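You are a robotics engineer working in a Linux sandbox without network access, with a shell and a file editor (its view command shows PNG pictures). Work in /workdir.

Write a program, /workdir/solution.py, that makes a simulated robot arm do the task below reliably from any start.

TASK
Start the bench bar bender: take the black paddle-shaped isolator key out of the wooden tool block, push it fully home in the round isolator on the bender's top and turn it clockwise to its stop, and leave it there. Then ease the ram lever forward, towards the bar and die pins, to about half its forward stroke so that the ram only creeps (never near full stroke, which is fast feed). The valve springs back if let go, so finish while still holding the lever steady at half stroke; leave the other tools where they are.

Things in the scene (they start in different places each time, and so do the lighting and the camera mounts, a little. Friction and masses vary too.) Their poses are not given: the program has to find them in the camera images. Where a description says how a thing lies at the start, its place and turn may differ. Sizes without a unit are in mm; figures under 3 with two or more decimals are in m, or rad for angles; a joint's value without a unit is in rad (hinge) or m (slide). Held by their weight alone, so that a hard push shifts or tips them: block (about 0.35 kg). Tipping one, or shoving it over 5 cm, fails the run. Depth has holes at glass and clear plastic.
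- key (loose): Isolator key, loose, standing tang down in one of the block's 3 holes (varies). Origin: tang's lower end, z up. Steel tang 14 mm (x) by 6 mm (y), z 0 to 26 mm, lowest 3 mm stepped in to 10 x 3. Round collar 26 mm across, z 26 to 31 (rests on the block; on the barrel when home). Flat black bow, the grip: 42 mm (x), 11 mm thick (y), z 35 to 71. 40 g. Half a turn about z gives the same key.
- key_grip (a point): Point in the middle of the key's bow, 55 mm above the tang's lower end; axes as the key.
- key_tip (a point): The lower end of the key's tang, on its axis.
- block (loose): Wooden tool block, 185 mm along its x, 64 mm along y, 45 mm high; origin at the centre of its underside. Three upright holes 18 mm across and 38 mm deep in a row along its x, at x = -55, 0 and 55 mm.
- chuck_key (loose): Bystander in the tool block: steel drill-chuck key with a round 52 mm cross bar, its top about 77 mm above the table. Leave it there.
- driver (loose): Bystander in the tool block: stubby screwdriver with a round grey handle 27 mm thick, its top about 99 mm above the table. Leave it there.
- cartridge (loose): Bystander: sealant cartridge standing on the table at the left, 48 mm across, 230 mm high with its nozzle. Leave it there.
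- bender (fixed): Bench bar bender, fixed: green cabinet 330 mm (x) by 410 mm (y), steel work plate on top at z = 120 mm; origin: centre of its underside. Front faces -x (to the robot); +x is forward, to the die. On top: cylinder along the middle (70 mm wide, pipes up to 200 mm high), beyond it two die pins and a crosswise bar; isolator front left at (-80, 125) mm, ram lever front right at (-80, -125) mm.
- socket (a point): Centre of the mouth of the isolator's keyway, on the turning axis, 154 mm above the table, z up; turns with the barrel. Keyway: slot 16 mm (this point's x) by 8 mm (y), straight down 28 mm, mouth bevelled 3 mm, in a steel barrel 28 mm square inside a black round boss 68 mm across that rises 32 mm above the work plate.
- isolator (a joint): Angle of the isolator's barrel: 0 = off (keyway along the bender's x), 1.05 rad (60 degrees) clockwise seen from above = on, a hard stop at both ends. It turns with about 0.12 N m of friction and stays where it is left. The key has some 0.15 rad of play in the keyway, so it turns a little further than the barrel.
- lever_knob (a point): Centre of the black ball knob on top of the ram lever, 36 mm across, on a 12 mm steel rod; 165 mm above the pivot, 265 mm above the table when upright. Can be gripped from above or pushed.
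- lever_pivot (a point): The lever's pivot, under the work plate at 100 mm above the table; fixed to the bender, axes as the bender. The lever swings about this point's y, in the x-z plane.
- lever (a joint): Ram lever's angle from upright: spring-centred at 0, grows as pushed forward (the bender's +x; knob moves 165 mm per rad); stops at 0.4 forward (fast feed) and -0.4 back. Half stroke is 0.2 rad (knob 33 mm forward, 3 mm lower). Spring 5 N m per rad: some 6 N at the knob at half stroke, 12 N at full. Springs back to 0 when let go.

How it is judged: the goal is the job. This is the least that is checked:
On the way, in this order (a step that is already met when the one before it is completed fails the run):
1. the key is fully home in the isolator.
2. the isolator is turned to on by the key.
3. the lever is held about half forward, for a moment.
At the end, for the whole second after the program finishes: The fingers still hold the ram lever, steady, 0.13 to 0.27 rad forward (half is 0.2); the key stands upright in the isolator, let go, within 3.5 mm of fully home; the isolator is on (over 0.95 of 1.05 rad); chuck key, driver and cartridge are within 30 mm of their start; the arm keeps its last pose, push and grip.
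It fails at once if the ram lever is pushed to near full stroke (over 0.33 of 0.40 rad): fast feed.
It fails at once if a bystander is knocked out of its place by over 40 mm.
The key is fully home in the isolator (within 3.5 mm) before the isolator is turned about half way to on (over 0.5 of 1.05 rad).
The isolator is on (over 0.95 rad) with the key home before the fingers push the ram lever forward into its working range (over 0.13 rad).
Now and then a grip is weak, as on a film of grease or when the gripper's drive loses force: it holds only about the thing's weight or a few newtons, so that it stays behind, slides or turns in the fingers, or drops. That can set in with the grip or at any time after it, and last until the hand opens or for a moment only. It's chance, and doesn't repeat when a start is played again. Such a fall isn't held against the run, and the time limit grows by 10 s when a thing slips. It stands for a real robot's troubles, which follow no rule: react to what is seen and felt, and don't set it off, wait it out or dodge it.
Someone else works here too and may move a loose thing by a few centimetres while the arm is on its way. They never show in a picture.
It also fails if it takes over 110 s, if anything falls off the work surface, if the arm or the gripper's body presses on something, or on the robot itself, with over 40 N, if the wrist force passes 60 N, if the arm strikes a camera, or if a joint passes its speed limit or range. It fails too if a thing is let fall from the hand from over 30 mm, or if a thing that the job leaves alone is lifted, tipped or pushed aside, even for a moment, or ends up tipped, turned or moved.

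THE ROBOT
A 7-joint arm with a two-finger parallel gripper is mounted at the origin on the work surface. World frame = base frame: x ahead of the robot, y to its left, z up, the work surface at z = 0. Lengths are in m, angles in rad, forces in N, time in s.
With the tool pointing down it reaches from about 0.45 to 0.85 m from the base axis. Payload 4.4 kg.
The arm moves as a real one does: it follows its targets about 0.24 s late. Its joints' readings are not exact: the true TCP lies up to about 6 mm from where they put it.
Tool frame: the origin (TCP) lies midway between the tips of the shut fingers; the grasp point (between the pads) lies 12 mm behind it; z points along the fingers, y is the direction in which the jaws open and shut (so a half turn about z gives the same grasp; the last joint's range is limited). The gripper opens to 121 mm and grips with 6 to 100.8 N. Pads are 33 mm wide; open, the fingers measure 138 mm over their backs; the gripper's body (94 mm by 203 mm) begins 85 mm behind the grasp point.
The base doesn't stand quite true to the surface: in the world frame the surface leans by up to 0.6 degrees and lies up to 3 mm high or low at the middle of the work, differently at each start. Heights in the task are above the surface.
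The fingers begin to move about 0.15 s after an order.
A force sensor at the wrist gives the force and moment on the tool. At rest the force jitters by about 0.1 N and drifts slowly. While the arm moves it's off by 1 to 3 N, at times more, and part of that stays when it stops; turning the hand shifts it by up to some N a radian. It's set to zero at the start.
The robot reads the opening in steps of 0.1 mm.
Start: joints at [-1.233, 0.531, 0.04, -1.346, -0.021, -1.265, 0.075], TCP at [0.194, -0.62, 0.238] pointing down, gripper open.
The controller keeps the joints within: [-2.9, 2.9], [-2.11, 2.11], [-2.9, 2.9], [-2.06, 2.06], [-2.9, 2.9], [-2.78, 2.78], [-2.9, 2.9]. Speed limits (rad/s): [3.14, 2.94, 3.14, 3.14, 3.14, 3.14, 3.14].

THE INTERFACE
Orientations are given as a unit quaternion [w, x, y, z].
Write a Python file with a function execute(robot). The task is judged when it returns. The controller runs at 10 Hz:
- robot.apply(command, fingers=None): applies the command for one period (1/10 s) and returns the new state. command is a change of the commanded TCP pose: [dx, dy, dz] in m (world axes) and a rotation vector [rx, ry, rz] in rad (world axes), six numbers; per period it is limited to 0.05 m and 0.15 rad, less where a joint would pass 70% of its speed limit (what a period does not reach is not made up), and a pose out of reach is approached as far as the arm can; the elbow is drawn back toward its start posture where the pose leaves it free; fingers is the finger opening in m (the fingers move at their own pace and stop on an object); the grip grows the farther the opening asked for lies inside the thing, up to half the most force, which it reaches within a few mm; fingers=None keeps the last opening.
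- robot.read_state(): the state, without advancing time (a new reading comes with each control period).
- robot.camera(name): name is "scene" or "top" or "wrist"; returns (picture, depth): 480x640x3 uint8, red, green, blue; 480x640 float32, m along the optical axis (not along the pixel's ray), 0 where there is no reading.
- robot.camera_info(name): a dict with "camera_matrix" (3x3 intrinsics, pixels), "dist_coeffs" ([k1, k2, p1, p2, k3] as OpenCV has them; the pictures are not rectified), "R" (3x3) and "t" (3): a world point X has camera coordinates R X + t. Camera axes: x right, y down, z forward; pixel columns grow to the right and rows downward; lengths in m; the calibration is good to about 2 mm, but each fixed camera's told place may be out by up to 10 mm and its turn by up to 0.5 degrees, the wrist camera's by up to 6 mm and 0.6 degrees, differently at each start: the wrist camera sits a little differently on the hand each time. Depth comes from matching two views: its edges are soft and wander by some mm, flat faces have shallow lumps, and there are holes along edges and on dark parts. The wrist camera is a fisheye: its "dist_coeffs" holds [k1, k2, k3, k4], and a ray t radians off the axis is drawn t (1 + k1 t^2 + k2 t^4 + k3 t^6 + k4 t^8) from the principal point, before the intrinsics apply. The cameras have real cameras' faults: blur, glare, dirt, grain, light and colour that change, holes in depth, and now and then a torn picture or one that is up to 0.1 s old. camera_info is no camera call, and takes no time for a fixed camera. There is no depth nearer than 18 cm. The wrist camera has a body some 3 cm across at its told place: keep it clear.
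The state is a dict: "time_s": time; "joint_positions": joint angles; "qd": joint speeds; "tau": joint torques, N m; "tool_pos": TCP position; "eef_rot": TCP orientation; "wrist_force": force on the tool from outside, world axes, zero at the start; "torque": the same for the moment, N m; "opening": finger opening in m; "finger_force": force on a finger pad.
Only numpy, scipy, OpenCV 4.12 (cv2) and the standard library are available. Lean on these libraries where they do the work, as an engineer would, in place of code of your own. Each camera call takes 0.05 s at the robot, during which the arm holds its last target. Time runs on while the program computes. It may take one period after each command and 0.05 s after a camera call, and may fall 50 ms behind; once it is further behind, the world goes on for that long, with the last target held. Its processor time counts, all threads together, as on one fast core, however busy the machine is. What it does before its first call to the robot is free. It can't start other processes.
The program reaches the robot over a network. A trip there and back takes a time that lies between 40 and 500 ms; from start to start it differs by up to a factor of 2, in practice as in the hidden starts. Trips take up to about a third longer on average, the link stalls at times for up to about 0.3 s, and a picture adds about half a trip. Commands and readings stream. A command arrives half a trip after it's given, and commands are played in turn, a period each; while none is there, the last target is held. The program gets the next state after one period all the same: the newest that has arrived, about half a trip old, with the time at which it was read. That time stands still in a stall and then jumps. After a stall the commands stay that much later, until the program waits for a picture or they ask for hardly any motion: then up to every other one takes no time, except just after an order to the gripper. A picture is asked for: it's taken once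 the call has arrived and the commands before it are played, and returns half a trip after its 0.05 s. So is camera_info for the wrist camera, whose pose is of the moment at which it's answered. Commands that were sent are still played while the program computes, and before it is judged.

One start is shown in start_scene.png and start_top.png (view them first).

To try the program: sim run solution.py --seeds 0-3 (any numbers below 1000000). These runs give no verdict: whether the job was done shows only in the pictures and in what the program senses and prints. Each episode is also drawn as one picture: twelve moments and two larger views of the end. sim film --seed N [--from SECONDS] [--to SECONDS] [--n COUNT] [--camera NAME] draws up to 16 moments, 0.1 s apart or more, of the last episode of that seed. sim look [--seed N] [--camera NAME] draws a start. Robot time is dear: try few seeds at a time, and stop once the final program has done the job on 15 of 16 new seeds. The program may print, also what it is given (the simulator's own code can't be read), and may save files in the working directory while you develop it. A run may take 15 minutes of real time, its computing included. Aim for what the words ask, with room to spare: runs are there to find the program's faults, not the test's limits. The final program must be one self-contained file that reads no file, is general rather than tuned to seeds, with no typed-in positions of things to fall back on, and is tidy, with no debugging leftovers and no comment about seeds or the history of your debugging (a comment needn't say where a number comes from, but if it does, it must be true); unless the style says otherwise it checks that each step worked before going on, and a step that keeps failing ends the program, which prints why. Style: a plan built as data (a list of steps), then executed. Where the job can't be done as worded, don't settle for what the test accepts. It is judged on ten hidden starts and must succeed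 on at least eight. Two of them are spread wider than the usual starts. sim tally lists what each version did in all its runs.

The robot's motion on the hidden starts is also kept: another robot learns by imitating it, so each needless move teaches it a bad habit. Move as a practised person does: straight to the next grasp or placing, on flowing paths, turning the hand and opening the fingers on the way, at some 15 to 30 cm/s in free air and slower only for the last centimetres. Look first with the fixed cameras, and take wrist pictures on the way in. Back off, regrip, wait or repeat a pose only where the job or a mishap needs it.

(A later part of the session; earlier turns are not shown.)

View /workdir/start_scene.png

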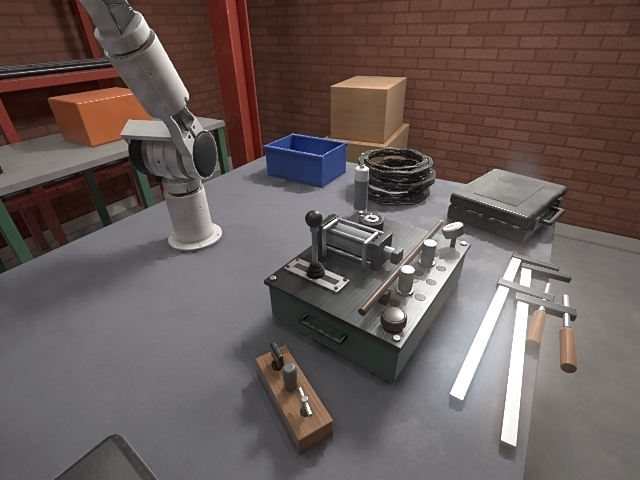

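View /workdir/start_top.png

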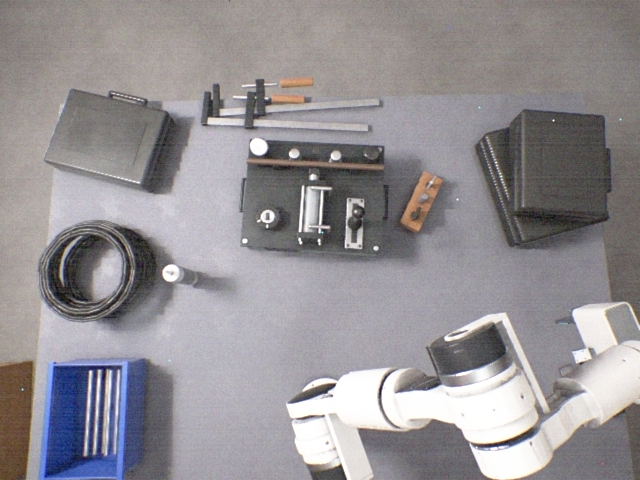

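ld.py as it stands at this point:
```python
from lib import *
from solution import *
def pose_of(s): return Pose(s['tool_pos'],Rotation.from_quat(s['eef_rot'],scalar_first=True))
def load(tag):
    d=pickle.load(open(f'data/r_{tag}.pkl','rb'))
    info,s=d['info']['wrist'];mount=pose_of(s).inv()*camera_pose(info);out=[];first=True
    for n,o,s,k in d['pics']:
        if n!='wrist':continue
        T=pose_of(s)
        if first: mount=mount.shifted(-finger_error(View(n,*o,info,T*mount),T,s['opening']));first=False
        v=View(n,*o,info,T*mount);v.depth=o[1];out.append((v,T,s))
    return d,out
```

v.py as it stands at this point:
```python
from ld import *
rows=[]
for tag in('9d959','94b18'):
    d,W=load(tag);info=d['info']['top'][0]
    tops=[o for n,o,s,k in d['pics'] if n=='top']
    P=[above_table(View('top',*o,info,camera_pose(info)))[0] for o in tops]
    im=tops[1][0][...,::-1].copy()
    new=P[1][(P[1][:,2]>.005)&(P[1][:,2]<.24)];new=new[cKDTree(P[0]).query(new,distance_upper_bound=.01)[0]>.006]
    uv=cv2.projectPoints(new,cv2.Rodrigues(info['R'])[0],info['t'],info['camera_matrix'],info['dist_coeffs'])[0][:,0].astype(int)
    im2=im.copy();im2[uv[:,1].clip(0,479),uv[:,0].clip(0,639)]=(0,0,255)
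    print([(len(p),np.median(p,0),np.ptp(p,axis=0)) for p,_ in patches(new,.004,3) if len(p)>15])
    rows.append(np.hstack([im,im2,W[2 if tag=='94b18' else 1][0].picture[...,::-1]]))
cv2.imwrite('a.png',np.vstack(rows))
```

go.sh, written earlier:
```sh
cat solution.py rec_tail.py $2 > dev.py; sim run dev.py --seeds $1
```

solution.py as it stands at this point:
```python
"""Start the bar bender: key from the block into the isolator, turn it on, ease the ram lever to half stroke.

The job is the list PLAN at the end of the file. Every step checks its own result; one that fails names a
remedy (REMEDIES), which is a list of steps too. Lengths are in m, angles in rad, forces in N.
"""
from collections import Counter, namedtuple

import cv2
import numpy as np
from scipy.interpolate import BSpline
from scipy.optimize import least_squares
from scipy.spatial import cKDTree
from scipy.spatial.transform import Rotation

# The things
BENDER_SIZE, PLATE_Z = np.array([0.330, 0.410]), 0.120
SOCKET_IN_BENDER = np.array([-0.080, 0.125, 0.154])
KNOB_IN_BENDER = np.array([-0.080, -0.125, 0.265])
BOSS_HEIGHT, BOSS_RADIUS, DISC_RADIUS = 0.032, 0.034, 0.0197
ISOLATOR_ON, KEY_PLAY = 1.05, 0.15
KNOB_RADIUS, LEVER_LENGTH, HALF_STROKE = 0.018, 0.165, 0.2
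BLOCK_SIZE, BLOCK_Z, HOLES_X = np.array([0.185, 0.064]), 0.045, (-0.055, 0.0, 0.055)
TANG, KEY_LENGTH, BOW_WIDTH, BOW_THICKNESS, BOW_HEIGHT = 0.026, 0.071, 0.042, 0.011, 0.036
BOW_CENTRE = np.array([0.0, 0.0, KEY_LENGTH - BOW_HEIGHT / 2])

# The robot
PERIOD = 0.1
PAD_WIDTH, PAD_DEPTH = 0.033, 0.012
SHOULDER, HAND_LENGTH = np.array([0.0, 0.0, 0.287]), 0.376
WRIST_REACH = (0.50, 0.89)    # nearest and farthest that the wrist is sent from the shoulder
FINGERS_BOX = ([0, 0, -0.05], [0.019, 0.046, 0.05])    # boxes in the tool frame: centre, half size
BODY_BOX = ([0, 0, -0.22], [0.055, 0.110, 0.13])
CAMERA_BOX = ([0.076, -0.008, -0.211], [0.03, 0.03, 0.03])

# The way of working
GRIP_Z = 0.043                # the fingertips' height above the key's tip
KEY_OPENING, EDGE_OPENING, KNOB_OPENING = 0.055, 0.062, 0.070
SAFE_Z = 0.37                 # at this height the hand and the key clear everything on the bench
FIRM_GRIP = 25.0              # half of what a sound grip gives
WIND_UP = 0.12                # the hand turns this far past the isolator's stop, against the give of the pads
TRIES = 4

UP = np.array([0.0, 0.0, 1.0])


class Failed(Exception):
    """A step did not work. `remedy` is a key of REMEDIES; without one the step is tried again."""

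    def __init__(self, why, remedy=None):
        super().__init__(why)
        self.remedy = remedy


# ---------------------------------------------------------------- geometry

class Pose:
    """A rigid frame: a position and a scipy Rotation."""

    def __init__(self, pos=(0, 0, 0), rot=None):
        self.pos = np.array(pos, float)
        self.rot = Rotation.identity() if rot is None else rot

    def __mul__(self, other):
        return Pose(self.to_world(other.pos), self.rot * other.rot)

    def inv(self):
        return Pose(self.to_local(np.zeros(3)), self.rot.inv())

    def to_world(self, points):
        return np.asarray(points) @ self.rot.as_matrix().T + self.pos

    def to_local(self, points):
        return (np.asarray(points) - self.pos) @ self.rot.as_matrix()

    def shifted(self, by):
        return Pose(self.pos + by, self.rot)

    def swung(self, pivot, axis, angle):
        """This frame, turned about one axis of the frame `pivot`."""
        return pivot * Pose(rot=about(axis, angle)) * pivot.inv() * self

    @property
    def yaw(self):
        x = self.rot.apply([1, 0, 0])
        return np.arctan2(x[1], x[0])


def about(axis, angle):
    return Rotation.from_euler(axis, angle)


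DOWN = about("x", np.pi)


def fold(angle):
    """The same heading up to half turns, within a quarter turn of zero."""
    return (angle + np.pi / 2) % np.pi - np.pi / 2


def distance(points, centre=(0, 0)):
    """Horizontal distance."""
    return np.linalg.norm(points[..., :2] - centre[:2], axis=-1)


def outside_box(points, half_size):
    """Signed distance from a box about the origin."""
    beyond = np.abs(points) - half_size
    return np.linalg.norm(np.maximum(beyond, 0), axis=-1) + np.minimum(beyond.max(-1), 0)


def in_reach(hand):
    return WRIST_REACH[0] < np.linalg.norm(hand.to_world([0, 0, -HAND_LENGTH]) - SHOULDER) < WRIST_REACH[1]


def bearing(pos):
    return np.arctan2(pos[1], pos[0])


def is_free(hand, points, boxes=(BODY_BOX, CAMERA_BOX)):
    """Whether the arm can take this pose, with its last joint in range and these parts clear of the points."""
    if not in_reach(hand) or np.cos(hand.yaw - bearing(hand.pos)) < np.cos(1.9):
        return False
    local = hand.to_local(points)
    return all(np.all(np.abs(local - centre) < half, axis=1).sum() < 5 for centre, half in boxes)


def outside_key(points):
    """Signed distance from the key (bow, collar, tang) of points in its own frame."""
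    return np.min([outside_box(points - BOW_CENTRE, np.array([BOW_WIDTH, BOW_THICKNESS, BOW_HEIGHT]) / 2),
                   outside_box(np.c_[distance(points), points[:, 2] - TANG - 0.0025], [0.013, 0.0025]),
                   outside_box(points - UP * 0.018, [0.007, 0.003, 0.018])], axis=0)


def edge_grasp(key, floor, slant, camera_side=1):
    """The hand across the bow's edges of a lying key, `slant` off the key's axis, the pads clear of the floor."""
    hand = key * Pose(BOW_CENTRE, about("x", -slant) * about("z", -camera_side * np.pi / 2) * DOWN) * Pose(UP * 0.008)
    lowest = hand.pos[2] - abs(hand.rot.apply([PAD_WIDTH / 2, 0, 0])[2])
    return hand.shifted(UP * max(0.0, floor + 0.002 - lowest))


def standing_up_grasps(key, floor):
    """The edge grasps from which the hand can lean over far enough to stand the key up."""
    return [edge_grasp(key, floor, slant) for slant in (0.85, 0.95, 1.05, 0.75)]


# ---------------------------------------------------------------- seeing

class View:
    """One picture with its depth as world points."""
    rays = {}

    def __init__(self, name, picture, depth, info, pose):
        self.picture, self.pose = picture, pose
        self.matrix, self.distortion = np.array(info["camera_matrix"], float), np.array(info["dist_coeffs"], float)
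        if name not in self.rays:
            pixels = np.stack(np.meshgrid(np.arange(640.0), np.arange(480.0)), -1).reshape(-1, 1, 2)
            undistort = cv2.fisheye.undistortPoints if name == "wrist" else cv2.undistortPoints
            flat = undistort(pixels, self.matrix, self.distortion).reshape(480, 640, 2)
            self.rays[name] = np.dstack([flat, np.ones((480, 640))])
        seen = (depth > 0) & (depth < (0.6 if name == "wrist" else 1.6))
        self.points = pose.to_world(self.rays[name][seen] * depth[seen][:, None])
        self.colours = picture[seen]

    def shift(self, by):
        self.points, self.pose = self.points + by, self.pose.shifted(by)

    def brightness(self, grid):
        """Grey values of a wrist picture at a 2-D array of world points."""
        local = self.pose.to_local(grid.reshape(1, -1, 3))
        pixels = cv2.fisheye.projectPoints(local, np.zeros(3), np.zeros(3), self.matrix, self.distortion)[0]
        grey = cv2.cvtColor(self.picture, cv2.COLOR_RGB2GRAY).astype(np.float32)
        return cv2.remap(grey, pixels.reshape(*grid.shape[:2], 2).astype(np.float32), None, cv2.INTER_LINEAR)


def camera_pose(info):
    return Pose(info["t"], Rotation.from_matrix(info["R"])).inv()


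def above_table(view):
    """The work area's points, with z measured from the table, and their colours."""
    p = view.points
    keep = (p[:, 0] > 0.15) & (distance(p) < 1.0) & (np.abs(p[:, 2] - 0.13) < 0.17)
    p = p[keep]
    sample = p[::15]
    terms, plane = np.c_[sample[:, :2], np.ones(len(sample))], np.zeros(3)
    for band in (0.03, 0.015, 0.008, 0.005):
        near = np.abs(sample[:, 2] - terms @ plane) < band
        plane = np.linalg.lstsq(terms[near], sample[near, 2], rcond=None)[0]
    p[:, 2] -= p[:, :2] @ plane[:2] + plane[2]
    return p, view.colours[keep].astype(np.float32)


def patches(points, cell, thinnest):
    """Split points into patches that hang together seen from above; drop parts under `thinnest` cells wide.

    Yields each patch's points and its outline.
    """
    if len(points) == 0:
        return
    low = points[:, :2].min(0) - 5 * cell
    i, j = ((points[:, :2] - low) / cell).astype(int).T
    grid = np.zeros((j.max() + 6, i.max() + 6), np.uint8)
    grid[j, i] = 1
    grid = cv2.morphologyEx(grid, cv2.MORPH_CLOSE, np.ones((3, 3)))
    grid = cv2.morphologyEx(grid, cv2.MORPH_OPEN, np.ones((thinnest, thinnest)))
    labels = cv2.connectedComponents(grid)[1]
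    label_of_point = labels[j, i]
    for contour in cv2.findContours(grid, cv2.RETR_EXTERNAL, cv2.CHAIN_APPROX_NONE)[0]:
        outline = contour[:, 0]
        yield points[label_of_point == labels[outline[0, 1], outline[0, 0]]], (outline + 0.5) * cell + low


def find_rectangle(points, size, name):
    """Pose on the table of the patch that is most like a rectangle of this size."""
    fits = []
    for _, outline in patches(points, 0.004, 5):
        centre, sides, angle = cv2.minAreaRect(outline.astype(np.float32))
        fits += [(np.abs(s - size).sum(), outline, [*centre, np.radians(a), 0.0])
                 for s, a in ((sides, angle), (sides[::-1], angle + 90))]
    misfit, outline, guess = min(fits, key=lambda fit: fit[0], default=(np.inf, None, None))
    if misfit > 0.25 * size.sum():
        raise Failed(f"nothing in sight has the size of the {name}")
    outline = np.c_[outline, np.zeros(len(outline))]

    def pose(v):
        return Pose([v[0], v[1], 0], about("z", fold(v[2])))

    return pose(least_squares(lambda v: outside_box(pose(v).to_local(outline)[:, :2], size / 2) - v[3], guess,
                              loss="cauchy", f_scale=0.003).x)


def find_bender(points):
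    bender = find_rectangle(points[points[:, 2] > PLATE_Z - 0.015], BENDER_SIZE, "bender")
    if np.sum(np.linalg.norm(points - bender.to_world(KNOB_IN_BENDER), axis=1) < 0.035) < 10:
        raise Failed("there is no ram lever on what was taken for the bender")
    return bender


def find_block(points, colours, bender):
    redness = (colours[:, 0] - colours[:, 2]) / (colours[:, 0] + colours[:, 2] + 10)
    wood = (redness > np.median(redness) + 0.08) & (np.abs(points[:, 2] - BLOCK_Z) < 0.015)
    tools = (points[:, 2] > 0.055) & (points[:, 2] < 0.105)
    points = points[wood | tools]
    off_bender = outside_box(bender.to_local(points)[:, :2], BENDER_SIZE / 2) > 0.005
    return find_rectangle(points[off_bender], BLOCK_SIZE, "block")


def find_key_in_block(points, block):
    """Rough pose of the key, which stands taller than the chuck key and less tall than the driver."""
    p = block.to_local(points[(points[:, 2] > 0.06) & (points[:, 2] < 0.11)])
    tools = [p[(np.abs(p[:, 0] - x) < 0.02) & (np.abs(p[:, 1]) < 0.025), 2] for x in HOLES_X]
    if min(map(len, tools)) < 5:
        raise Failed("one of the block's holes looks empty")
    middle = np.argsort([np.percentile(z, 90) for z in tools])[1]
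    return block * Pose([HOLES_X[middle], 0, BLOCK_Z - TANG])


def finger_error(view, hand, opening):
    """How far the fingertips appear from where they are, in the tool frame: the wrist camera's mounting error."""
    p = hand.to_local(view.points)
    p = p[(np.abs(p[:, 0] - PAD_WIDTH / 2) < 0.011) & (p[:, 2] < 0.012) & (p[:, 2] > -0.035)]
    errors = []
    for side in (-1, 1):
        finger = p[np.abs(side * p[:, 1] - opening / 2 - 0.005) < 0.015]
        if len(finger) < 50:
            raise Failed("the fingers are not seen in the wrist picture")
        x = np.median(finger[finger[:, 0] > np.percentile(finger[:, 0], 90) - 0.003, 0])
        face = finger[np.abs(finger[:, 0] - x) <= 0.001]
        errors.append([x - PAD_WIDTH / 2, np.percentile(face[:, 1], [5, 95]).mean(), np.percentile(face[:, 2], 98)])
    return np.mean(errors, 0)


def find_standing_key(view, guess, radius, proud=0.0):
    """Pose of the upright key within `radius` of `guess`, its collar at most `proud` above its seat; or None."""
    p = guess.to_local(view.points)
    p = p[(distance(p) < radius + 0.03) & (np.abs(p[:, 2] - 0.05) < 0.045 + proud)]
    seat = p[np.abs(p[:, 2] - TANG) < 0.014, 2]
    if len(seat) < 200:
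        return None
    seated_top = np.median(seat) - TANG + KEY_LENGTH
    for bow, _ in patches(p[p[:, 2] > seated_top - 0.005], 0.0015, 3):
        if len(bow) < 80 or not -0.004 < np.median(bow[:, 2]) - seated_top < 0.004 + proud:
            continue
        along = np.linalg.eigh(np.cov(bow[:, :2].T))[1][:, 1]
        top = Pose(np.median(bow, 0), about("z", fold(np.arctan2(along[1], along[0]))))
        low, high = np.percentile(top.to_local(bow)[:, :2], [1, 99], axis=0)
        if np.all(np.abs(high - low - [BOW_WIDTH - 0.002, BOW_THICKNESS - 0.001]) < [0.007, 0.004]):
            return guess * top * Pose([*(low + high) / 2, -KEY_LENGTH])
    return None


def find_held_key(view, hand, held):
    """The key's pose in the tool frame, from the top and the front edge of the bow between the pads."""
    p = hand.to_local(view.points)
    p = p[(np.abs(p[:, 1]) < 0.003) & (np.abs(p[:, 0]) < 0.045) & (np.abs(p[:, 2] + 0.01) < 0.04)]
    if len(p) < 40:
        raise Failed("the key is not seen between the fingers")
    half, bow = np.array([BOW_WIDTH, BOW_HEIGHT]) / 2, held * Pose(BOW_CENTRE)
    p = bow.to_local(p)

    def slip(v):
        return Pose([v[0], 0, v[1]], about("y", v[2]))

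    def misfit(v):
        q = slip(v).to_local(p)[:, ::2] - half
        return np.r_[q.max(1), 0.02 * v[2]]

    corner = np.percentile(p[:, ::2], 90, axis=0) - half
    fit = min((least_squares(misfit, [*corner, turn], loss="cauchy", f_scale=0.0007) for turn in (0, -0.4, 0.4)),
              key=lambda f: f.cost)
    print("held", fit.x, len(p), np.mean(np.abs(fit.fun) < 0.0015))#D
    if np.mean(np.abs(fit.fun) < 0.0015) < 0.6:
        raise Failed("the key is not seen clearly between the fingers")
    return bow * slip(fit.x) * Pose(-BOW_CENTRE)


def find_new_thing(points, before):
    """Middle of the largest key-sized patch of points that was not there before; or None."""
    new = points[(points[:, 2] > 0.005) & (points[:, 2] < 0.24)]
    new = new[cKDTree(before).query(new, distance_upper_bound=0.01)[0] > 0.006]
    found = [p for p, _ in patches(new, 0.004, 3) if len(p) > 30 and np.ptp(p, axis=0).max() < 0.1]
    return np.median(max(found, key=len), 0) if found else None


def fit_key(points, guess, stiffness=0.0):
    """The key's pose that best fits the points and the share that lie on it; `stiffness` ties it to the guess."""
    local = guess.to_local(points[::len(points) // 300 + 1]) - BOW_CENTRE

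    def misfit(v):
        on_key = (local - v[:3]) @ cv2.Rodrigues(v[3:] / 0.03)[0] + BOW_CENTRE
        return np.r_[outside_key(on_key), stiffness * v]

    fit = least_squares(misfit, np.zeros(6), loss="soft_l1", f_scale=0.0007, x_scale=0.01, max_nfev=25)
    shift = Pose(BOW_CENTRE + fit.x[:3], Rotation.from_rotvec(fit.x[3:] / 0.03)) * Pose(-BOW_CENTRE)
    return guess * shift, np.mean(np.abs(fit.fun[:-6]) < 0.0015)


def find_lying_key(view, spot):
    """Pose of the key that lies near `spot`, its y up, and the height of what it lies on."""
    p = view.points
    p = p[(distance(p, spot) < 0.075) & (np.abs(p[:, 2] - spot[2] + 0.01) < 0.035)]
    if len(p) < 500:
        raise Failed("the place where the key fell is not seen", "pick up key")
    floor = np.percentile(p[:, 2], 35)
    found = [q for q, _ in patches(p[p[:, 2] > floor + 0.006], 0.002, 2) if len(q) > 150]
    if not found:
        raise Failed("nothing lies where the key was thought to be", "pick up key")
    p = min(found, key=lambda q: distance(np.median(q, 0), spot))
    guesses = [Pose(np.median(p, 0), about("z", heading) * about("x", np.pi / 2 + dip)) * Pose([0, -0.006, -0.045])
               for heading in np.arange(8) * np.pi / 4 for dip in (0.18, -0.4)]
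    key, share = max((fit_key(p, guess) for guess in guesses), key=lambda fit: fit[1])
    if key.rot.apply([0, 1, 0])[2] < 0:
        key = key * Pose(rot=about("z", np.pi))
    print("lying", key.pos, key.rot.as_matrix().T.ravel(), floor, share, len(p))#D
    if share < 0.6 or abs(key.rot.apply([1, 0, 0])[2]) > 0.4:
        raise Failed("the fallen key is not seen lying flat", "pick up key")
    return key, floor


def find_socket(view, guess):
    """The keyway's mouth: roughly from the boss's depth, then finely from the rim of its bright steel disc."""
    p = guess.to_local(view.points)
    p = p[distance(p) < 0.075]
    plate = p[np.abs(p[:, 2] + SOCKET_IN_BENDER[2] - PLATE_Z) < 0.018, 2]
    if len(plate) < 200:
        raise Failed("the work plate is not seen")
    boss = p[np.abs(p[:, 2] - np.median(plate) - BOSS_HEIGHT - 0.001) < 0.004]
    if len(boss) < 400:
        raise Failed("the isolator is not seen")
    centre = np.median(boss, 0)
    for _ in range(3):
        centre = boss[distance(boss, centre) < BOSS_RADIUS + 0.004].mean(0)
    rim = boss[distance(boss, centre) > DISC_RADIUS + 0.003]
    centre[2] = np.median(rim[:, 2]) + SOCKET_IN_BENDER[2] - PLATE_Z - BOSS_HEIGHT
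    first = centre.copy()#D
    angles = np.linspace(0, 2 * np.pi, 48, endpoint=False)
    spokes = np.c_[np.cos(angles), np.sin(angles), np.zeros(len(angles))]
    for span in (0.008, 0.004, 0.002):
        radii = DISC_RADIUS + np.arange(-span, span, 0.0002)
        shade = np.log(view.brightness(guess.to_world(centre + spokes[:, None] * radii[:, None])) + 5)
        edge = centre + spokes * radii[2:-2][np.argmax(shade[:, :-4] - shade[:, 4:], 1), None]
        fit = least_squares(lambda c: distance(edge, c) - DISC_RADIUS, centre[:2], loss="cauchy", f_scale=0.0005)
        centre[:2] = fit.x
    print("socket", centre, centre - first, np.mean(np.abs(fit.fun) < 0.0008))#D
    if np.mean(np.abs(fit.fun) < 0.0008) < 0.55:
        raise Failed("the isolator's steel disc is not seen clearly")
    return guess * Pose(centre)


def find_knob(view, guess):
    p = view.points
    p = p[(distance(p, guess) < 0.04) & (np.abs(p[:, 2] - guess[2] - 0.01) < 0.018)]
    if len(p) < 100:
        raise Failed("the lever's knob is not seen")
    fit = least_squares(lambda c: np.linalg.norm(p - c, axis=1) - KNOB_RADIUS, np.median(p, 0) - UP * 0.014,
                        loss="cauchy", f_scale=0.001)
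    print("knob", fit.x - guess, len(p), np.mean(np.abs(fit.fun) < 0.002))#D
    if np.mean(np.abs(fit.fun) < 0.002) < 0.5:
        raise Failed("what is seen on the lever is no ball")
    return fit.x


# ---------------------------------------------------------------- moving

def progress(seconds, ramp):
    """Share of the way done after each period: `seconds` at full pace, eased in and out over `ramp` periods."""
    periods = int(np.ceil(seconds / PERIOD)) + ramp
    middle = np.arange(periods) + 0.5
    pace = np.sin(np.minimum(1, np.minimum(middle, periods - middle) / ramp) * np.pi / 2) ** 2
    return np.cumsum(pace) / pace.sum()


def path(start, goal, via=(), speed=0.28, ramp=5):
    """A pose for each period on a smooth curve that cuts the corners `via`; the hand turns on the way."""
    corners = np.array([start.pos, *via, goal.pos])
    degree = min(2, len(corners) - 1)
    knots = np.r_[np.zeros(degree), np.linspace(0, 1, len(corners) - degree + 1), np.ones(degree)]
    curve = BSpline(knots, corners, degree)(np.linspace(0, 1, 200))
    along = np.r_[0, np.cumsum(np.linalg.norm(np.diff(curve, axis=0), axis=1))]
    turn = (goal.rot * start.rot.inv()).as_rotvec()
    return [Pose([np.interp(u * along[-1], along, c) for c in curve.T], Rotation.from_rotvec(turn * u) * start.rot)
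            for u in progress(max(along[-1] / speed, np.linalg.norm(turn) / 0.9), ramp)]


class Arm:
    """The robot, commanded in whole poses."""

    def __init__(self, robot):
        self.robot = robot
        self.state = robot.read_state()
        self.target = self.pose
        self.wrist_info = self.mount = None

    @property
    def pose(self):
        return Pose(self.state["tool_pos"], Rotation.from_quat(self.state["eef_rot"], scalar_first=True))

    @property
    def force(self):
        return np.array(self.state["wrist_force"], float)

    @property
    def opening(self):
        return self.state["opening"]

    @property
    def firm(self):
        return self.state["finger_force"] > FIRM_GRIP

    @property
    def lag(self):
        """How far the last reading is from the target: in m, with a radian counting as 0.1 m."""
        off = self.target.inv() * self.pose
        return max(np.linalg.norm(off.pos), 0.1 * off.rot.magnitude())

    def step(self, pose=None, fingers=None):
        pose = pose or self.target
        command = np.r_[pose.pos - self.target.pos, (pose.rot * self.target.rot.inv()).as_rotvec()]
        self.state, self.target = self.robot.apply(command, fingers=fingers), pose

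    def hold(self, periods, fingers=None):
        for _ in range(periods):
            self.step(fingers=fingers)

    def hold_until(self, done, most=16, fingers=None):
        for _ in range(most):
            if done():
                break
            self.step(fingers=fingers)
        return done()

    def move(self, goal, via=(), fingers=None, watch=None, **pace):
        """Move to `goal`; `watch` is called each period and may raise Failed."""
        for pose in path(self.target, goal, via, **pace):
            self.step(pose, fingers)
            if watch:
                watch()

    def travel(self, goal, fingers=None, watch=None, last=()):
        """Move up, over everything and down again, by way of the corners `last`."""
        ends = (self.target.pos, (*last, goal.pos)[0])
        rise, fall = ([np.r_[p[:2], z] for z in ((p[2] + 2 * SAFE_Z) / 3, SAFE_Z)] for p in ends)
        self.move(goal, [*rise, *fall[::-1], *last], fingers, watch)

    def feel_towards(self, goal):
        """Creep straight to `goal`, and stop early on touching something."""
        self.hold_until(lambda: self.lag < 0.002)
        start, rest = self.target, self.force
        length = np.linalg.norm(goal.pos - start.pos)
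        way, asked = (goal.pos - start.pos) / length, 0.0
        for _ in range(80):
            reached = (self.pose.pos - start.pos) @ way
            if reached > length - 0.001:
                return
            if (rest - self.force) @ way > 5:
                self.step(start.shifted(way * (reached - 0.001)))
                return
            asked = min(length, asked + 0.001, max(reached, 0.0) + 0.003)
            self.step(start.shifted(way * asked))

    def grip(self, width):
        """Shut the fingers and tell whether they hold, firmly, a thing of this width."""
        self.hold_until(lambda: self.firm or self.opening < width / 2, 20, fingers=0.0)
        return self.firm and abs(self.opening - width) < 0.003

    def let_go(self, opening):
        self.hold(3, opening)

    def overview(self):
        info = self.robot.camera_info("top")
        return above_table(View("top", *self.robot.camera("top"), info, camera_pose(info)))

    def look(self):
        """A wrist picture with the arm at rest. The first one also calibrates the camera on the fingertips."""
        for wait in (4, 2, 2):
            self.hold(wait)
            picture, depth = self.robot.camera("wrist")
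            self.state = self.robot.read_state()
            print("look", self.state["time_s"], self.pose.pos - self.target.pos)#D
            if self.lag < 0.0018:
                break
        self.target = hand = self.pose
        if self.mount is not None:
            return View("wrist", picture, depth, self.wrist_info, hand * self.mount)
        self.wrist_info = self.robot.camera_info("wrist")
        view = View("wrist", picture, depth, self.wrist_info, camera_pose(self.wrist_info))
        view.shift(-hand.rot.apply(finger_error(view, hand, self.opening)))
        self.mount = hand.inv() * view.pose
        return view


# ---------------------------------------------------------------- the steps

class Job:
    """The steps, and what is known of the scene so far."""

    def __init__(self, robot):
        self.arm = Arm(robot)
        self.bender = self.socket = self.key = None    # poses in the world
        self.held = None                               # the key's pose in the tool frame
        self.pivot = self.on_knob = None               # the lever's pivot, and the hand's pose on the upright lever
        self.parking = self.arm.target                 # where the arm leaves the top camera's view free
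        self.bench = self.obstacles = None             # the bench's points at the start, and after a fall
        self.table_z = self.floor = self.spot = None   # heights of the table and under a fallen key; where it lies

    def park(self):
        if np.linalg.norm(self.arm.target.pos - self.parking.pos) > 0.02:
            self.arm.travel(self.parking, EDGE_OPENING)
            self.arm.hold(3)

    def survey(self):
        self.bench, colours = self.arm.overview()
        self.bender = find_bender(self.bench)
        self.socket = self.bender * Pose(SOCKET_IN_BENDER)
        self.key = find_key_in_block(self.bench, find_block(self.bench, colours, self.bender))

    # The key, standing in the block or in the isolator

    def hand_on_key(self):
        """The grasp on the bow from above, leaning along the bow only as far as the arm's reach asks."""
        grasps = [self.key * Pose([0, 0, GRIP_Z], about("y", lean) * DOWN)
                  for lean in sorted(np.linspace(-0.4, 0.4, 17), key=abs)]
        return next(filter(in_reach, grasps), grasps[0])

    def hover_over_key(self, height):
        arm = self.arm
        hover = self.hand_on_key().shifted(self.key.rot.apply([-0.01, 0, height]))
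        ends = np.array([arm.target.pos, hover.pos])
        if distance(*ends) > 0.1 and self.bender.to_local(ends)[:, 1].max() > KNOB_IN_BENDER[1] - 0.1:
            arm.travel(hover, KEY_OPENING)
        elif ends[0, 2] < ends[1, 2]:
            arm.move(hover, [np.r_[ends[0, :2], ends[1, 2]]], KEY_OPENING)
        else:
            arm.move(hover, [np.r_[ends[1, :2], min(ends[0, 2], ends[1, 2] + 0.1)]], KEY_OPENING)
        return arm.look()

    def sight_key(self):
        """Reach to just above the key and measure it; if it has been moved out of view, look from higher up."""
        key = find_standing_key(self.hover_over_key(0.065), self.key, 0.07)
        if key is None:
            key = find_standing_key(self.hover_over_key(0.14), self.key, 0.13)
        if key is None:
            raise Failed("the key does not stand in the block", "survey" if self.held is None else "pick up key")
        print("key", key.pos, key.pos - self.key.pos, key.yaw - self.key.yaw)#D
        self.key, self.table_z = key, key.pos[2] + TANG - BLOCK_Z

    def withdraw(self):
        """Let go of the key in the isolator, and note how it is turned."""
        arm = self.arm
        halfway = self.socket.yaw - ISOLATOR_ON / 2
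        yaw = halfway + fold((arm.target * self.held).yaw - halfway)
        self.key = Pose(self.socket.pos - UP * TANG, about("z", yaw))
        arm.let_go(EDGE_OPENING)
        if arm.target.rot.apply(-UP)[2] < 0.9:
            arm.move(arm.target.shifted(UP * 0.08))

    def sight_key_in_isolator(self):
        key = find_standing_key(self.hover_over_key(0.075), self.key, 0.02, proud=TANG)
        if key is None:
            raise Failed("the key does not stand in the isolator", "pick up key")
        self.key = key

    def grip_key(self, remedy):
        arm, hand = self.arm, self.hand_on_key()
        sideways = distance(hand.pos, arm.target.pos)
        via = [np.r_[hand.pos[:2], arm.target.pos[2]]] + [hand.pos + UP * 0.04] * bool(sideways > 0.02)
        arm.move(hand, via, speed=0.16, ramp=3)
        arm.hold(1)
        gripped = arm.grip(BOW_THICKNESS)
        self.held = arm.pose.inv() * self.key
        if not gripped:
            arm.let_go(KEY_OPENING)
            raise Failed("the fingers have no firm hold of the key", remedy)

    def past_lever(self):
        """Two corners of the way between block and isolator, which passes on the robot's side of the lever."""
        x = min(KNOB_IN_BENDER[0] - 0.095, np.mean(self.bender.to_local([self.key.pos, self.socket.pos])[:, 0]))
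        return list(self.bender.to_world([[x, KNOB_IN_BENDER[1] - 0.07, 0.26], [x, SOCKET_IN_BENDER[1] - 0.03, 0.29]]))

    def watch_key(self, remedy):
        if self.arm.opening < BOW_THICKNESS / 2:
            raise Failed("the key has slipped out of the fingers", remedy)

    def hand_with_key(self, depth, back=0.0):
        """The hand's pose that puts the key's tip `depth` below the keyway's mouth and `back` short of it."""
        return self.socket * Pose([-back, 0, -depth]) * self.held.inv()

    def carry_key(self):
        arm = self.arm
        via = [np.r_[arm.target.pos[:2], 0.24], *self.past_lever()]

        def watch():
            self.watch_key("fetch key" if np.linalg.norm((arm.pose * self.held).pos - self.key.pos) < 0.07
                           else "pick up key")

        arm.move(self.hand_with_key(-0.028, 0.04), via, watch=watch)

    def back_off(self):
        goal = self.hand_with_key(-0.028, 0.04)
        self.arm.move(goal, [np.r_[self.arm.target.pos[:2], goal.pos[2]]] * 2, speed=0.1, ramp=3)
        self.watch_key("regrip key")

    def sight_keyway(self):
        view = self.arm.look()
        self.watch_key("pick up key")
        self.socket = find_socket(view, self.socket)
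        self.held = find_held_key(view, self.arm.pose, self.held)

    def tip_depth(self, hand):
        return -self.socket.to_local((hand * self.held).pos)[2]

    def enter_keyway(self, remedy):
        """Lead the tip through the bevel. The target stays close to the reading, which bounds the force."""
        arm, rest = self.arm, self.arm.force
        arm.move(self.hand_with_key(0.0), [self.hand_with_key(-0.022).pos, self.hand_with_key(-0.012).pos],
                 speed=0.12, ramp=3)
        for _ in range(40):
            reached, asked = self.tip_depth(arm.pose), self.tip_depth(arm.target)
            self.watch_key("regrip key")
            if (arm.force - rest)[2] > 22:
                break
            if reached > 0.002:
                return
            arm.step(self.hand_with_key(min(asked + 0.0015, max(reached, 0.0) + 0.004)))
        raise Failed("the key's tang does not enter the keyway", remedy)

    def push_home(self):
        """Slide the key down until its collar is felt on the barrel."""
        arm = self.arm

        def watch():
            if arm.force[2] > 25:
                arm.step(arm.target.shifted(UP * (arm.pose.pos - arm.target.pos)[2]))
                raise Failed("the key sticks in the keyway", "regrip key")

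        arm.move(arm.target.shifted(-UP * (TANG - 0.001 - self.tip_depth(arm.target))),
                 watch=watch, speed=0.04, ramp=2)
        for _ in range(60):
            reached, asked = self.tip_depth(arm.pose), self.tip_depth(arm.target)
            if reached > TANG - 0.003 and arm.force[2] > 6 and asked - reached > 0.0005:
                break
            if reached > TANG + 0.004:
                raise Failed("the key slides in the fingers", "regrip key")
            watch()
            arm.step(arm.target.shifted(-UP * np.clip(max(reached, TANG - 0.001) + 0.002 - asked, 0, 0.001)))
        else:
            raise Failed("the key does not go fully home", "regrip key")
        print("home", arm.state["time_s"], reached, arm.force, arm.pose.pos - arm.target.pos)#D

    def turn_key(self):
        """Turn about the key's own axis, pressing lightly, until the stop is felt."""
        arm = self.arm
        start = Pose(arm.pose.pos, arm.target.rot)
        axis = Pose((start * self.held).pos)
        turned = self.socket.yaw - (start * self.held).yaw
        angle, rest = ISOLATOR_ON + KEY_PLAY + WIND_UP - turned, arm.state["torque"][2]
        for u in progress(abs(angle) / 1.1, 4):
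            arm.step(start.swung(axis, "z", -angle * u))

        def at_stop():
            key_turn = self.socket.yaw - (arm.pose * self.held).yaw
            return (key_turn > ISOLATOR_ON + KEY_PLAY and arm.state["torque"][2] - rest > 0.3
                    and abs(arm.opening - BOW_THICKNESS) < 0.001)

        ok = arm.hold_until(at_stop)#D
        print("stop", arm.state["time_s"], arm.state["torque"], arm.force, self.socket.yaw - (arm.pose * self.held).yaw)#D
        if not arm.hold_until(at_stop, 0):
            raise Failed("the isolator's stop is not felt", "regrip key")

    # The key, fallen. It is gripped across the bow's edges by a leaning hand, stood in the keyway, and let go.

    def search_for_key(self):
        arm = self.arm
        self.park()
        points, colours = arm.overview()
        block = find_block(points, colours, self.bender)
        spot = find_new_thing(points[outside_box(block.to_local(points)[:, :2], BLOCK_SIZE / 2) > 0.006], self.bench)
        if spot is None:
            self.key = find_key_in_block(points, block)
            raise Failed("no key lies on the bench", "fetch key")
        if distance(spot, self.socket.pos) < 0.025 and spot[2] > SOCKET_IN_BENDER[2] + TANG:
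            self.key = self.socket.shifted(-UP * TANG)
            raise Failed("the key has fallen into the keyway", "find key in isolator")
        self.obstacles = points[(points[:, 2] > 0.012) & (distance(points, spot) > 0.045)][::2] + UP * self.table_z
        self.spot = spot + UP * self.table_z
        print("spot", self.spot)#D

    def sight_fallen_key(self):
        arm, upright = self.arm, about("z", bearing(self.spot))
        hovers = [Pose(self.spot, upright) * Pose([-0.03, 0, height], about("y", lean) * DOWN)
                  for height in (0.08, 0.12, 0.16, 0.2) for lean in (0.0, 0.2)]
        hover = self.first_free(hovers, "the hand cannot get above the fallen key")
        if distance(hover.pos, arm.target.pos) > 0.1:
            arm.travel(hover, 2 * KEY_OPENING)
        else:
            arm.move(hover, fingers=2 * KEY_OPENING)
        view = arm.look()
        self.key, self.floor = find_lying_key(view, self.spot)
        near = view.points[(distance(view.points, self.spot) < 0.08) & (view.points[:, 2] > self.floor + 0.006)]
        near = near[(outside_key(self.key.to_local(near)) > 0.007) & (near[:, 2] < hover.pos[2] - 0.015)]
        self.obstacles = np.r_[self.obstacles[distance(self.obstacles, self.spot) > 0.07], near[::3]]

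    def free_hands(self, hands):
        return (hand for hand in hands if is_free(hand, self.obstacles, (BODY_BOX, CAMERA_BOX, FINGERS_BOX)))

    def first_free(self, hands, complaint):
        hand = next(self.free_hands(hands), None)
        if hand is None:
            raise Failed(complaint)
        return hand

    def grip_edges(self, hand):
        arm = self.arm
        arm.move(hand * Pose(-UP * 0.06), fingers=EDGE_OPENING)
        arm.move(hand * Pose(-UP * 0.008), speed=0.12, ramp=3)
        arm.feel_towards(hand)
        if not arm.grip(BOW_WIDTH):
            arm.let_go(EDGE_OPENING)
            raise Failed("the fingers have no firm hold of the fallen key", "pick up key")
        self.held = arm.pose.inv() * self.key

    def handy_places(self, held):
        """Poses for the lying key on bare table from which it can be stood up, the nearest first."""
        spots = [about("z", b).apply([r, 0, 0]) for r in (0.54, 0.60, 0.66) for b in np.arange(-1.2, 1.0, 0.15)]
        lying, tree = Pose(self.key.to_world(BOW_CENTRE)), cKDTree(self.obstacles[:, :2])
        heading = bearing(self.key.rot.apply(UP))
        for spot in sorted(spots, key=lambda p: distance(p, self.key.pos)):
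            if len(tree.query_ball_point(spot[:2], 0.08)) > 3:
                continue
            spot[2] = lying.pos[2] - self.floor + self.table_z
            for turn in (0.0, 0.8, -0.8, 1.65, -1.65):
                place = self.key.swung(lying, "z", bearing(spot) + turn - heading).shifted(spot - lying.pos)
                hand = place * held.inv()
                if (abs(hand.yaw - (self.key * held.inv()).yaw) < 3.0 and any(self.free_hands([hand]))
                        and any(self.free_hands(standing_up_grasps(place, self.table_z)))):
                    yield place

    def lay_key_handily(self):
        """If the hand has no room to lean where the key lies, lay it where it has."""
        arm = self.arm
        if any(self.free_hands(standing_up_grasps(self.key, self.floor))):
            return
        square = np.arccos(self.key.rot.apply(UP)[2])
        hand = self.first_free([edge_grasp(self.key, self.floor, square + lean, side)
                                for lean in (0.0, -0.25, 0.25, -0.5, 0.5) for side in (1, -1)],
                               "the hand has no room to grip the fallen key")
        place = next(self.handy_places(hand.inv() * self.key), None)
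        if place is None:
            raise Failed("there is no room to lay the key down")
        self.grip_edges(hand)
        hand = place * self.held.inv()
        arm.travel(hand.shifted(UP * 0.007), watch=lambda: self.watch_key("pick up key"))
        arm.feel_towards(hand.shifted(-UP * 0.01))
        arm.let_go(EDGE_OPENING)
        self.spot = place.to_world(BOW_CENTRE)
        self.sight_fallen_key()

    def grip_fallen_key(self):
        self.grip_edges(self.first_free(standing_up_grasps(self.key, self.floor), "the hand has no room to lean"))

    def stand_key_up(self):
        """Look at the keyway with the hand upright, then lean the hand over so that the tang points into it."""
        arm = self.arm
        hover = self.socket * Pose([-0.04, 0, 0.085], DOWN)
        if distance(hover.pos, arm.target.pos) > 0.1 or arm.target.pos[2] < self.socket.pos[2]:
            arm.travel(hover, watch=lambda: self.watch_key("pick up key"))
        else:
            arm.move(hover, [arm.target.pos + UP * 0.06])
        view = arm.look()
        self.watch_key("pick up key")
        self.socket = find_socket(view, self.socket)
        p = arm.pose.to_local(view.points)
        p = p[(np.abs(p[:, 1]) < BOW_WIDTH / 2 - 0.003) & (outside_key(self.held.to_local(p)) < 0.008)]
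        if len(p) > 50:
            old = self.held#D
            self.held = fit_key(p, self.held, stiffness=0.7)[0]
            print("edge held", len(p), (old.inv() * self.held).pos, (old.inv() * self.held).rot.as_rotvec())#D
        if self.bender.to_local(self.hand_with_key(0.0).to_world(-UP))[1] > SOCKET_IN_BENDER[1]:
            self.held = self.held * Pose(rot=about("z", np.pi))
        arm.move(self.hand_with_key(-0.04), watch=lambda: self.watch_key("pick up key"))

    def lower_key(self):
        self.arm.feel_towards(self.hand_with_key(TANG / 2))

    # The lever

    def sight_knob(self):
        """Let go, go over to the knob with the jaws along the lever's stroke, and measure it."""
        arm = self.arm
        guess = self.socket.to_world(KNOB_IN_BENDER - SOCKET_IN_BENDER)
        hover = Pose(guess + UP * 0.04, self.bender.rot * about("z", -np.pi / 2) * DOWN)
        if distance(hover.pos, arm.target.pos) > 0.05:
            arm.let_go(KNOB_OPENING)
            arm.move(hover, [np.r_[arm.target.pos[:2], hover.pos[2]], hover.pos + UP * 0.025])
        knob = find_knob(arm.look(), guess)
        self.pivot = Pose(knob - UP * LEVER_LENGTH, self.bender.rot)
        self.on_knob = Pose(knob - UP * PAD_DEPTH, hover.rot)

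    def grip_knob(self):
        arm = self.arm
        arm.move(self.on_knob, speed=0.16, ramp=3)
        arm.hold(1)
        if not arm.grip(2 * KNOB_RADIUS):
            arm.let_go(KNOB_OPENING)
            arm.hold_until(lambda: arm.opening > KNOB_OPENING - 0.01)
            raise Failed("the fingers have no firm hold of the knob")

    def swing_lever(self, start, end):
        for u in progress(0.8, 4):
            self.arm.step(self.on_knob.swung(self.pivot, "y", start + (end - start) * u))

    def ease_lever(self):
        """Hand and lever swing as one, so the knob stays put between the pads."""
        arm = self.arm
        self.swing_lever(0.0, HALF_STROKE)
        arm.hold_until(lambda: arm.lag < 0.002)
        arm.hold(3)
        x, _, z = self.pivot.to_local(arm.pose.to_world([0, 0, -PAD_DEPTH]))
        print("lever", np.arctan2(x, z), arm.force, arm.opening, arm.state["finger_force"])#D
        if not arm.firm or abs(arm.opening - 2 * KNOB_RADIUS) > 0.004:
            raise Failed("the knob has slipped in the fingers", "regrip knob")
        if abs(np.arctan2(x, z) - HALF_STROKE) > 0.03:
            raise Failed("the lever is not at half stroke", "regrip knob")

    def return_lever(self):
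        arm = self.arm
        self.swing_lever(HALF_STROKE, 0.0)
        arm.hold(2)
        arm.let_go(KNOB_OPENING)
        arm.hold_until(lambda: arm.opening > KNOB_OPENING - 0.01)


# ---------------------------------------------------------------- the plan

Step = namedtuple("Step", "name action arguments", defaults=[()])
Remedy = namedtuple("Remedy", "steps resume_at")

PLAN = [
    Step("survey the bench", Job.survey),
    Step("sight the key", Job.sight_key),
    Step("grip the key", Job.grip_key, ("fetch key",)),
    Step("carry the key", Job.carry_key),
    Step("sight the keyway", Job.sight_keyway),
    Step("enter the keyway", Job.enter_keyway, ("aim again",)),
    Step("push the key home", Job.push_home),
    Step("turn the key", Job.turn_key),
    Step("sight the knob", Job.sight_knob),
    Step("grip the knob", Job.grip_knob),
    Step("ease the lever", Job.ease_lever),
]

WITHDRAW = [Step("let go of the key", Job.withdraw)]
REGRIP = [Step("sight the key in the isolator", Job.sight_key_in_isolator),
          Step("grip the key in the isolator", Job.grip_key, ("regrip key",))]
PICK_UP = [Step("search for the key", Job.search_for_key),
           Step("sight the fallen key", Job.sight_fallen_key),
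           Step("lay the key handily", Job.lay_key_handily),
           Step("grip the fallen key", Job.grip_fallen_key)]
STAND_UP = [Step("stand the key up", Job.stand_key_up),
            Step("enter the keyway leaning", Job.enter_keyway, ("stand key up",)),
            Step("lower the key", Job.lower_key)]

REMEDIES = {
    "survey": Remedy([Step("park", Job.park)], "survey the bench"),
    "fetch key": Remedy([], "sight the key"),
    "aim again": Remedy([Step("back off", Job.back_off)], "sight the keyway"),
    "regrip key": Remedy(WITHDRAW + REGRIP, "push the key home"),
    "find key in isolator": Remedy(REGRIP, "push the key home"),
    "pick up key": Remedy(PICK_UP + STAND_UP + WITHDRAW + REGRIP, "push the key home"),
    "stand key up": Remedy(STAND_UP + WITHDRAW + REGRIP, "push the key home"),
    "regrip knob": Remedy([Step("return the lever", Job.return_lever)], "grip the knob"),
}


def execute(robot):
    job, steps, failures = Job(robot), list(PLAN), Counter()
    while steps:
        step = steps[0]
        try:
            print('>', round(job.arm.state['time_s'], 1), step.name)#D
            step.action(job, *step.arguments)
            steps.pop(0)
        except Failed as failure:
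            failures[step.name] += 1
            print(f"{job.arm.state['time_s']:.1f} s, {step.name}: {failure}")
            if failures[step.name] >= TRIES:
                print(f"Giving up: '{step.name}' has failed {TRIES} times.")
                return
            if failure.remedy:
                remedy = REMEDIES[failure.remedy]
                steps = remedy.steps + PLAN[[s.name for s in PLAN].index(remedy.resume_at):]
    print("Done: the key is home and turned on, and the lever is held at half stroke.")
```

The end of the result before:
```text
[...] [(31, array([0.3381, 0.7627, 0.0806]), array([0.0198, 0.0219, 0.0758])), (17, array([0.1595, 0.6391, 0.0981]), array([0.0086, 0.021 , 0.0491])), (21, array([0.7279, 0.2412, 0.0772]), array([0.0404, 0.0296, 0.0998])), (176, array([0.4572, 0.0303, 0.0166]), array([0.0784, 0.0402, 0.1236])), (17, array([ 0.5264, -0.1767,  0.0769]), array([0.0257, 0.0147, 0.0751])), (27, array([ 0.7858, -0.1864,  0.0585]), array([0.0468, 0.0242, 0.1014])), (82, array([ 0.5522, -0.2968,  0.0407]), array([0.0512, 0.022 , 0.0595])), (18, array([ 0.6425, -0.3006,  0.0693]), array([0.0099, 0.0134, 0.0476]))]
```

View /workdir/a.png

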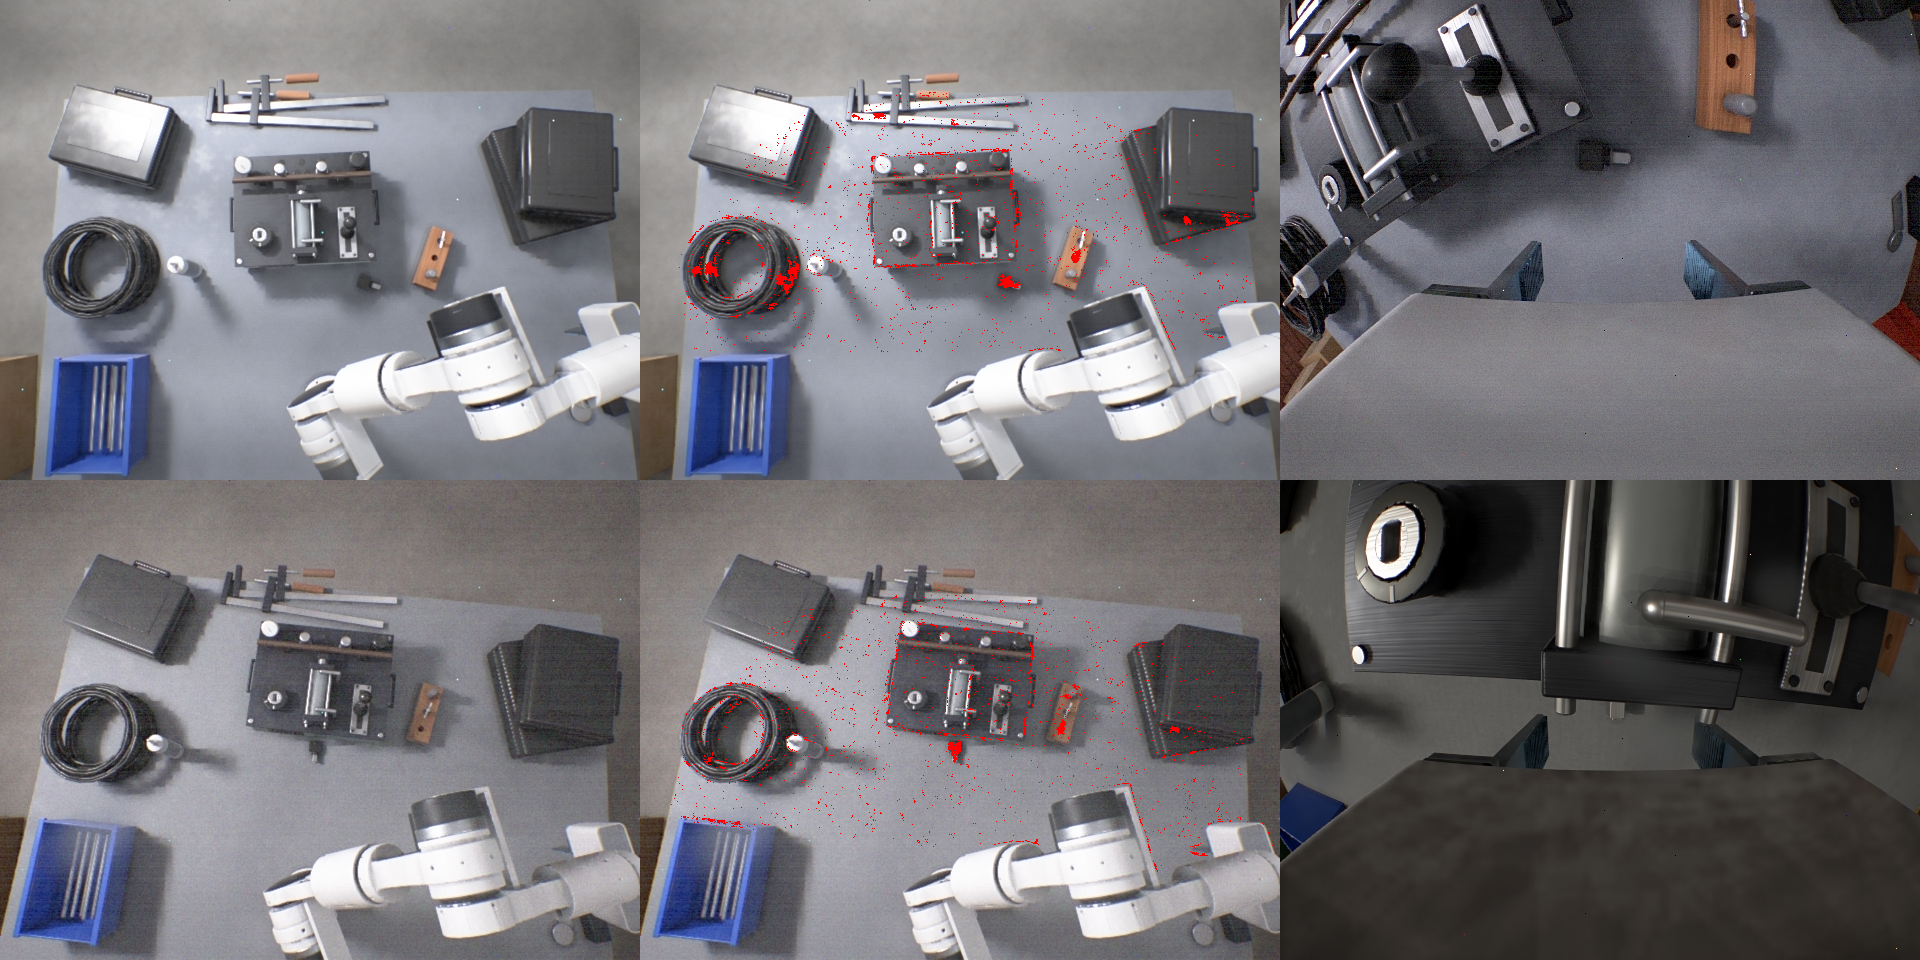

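```bash
cd /workdir; python3 - <<'E'
s=open('solution.py').read()
a=s.index('    """Middle of the largest key-sized');b=s.index("def fit_key")
s=s[:a]+'''    """Middle of the largest key-sized patch that stands above what was there before; or None."""
    new = points[(points[:, 2] > 0.005) & (points[:, 2] < 0.24)]
    below = cKDTree(before[:, :2]).query(new[:, :2], k=6, distance_upper_bound=0.006)[1]
    old_z = np.r_[before[:, 2], -np.inf][below].max(1)
    new = new[np.isfinite(old_z) & (new[:, 2] > old_z + 0.005)]
    found = [p for p, _ in patches(new, 0.004, 2) if len(p) > 30 and np.ptp(p[:, :2], axis=0).max() < 0.1]
    return np.median(max(found, key=len), 0) if found else None


'''+s[b:]
open('solution.py','w').write(s)
E
cat > v.py <<'E'
from ld import *
for tag in('9d959','94b18'):
    d,W=load(tag);info=d['info']['top'][0]
    P=[above_table(View('top',*o,info,camera_pose(info)))[0] for n,o,s,k in d['pics'] if n=='top']
    print([find_new_thing(p,P[0]) for p in P[1:]],find_new_thing(P[-1],P[1]))
E
python3 v.py
cat > hook_drop.py <<'E'
# test only: open the fingers once, DROP_N periods after the first firm grip
def _hook(s,c,f):
    st=s.log[-1][2] if s.log else None
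    if not hasattr(s,'n'): s.n=0
    if s.n or (st and st['finger_force']>20): s.n+=1
    if DROP_N<=s.n<DROP_N+2: return c,0.02
    if s.n==DROP_N+2: return c,0.0
    return c,f
E
(cat hook_drop.py; echo "DROP_N=9") > h1.py; sh go.sh 31 h1.py | grep -v -E "^    (look|knob)|printed"
(cat hook_drop.py; echo "DROP_N=36") > h1.py; sh go.sh 32 h1.py | grep -v -E "^    (look|knob)|printed"
```

```text
[array([ 0.3554, -0.1259,  0.0149])] None
[array([0.463 , 0.0314, 0.0178]), array([0.4564, 0.0313, 0.0151]), array([0.4599, 0.031 , 0.0151]), array([0.4559, 0.0317, 0.0152])] None
seed 31: ran (14.69 s, 0.72 s of it while the program computed)
  peaks (forces smoothed over 0.04 s; joint_speed as a share of its limit): {'wrist_N': 5.23, 'joint_speed': 0.17}
    > 0.0 survey the bench
    > 0.0 sight the key
    key [ 0.5384 -0.2902  0.0118] [-0.0048  0.0001 -0.0072] 0.09542893970116054
    > 4.2 grip the key
    > 6.4 carry the key
    8.1 s, carry the key: the key has slipped out of the fingers
    > 8.1 search for the key
    spot [ 0.6637 -0.5506  0.1758]
    > 11.9 sight the fallen key
    11.9 s, sight the fallen key: the hand cannot get above the fallen key
    > 11.9 sight the fallen key
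    11.9 s, sight the fallen key: the hand cannot get above the fallen key
    > 11.9 sight the fallen key
    11.9 s, sight the fallen key: the hand cannot get above the fallen key
    > 11.9 sight the fallen key
    11.9 s, sight the fallen key: the hand cannot get above the fallen key
    Giving up: 'sight the fallen key' has failed 4 times.
    weak [(7.8, 0.0, 17.7), (7.9, 0.0, 19.6), (8.0, 0.0, 12.2)] 4
    saved /workdir/data/r_025fc.pkl
seed 31 drawn, picture: /workdir/pics/film_26_31.png
1 run
seed 32: ran (26.62 s, 1.69 s of it while the program computed)
  peaks (forces smoothed over 0.04 s; joint_speed as a share of its limit): {'wrist_N': 5.84, 'joint_speed': 0.21}
    > 0.0 survey the bench
    > 0.0 sight the key
    key [ 0.4223 -0.2526  0.0126] [ 0.002  -0.0121 -0.0064] -0.008618352246198724
    > 4.2 grip the key
    > 6.2 carry the key
    > 9.2 sight the keyway
    socket [-0.0021 -0.0132 -0.006 ] [-0.0003 -0.0004  0.    ] 1.0
    held [-0.0009  0.0007  0.0102] 260 0.9731800766283525
    > 10.1 enter the keyway
    11.1 s, enter the keyway: the key has slipped out of the fingers
    > 11.1 let go of the key
    > 11.4 sight the key in the isolator
    12.9 s, sight the key in the isolator: the key does not stand in the isolator
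    > 12.9 search for the key
    spot [0.3629 0.2865 0.0077]
    > 17.7 sight the fallen key
    lying [0.3951 0.2945 0.0124] [ 0.5688 -0.8225 -0.0015 -0.1413 -0.0995  0.9849 -0.8102 -0.56   -0.1729] -0.006140577031570496 0.8620689655172413 1826
    > 24.3 lay the key handily
    24.3 s, lay the key handily: the hand has no room to grip the fallen key
    > 24.3 lay the key handily
    24.3 s, lay the key handily: the hand has no room to grip the fallen key
    > 24.3 lay the key handily
    24.3 s, lay the key handily: the hand has no room to grip the fallen key
    > 24.3 lay the key handily
    24.3 s, lay the key handily: the hand has no room to grip the fallen key
    Giving up: 'lay the key handily' has failed 4 times.
    weak [(10.8, 0.0, 18.0), (10.9, 0.0, 19.7), (11.0, 0.0, 12.2)] 4
    saved /workdir/data/r_4be28.pkl
seed 32 drawn, picture: /workdir/pics/film_27_32.png
1 run
```

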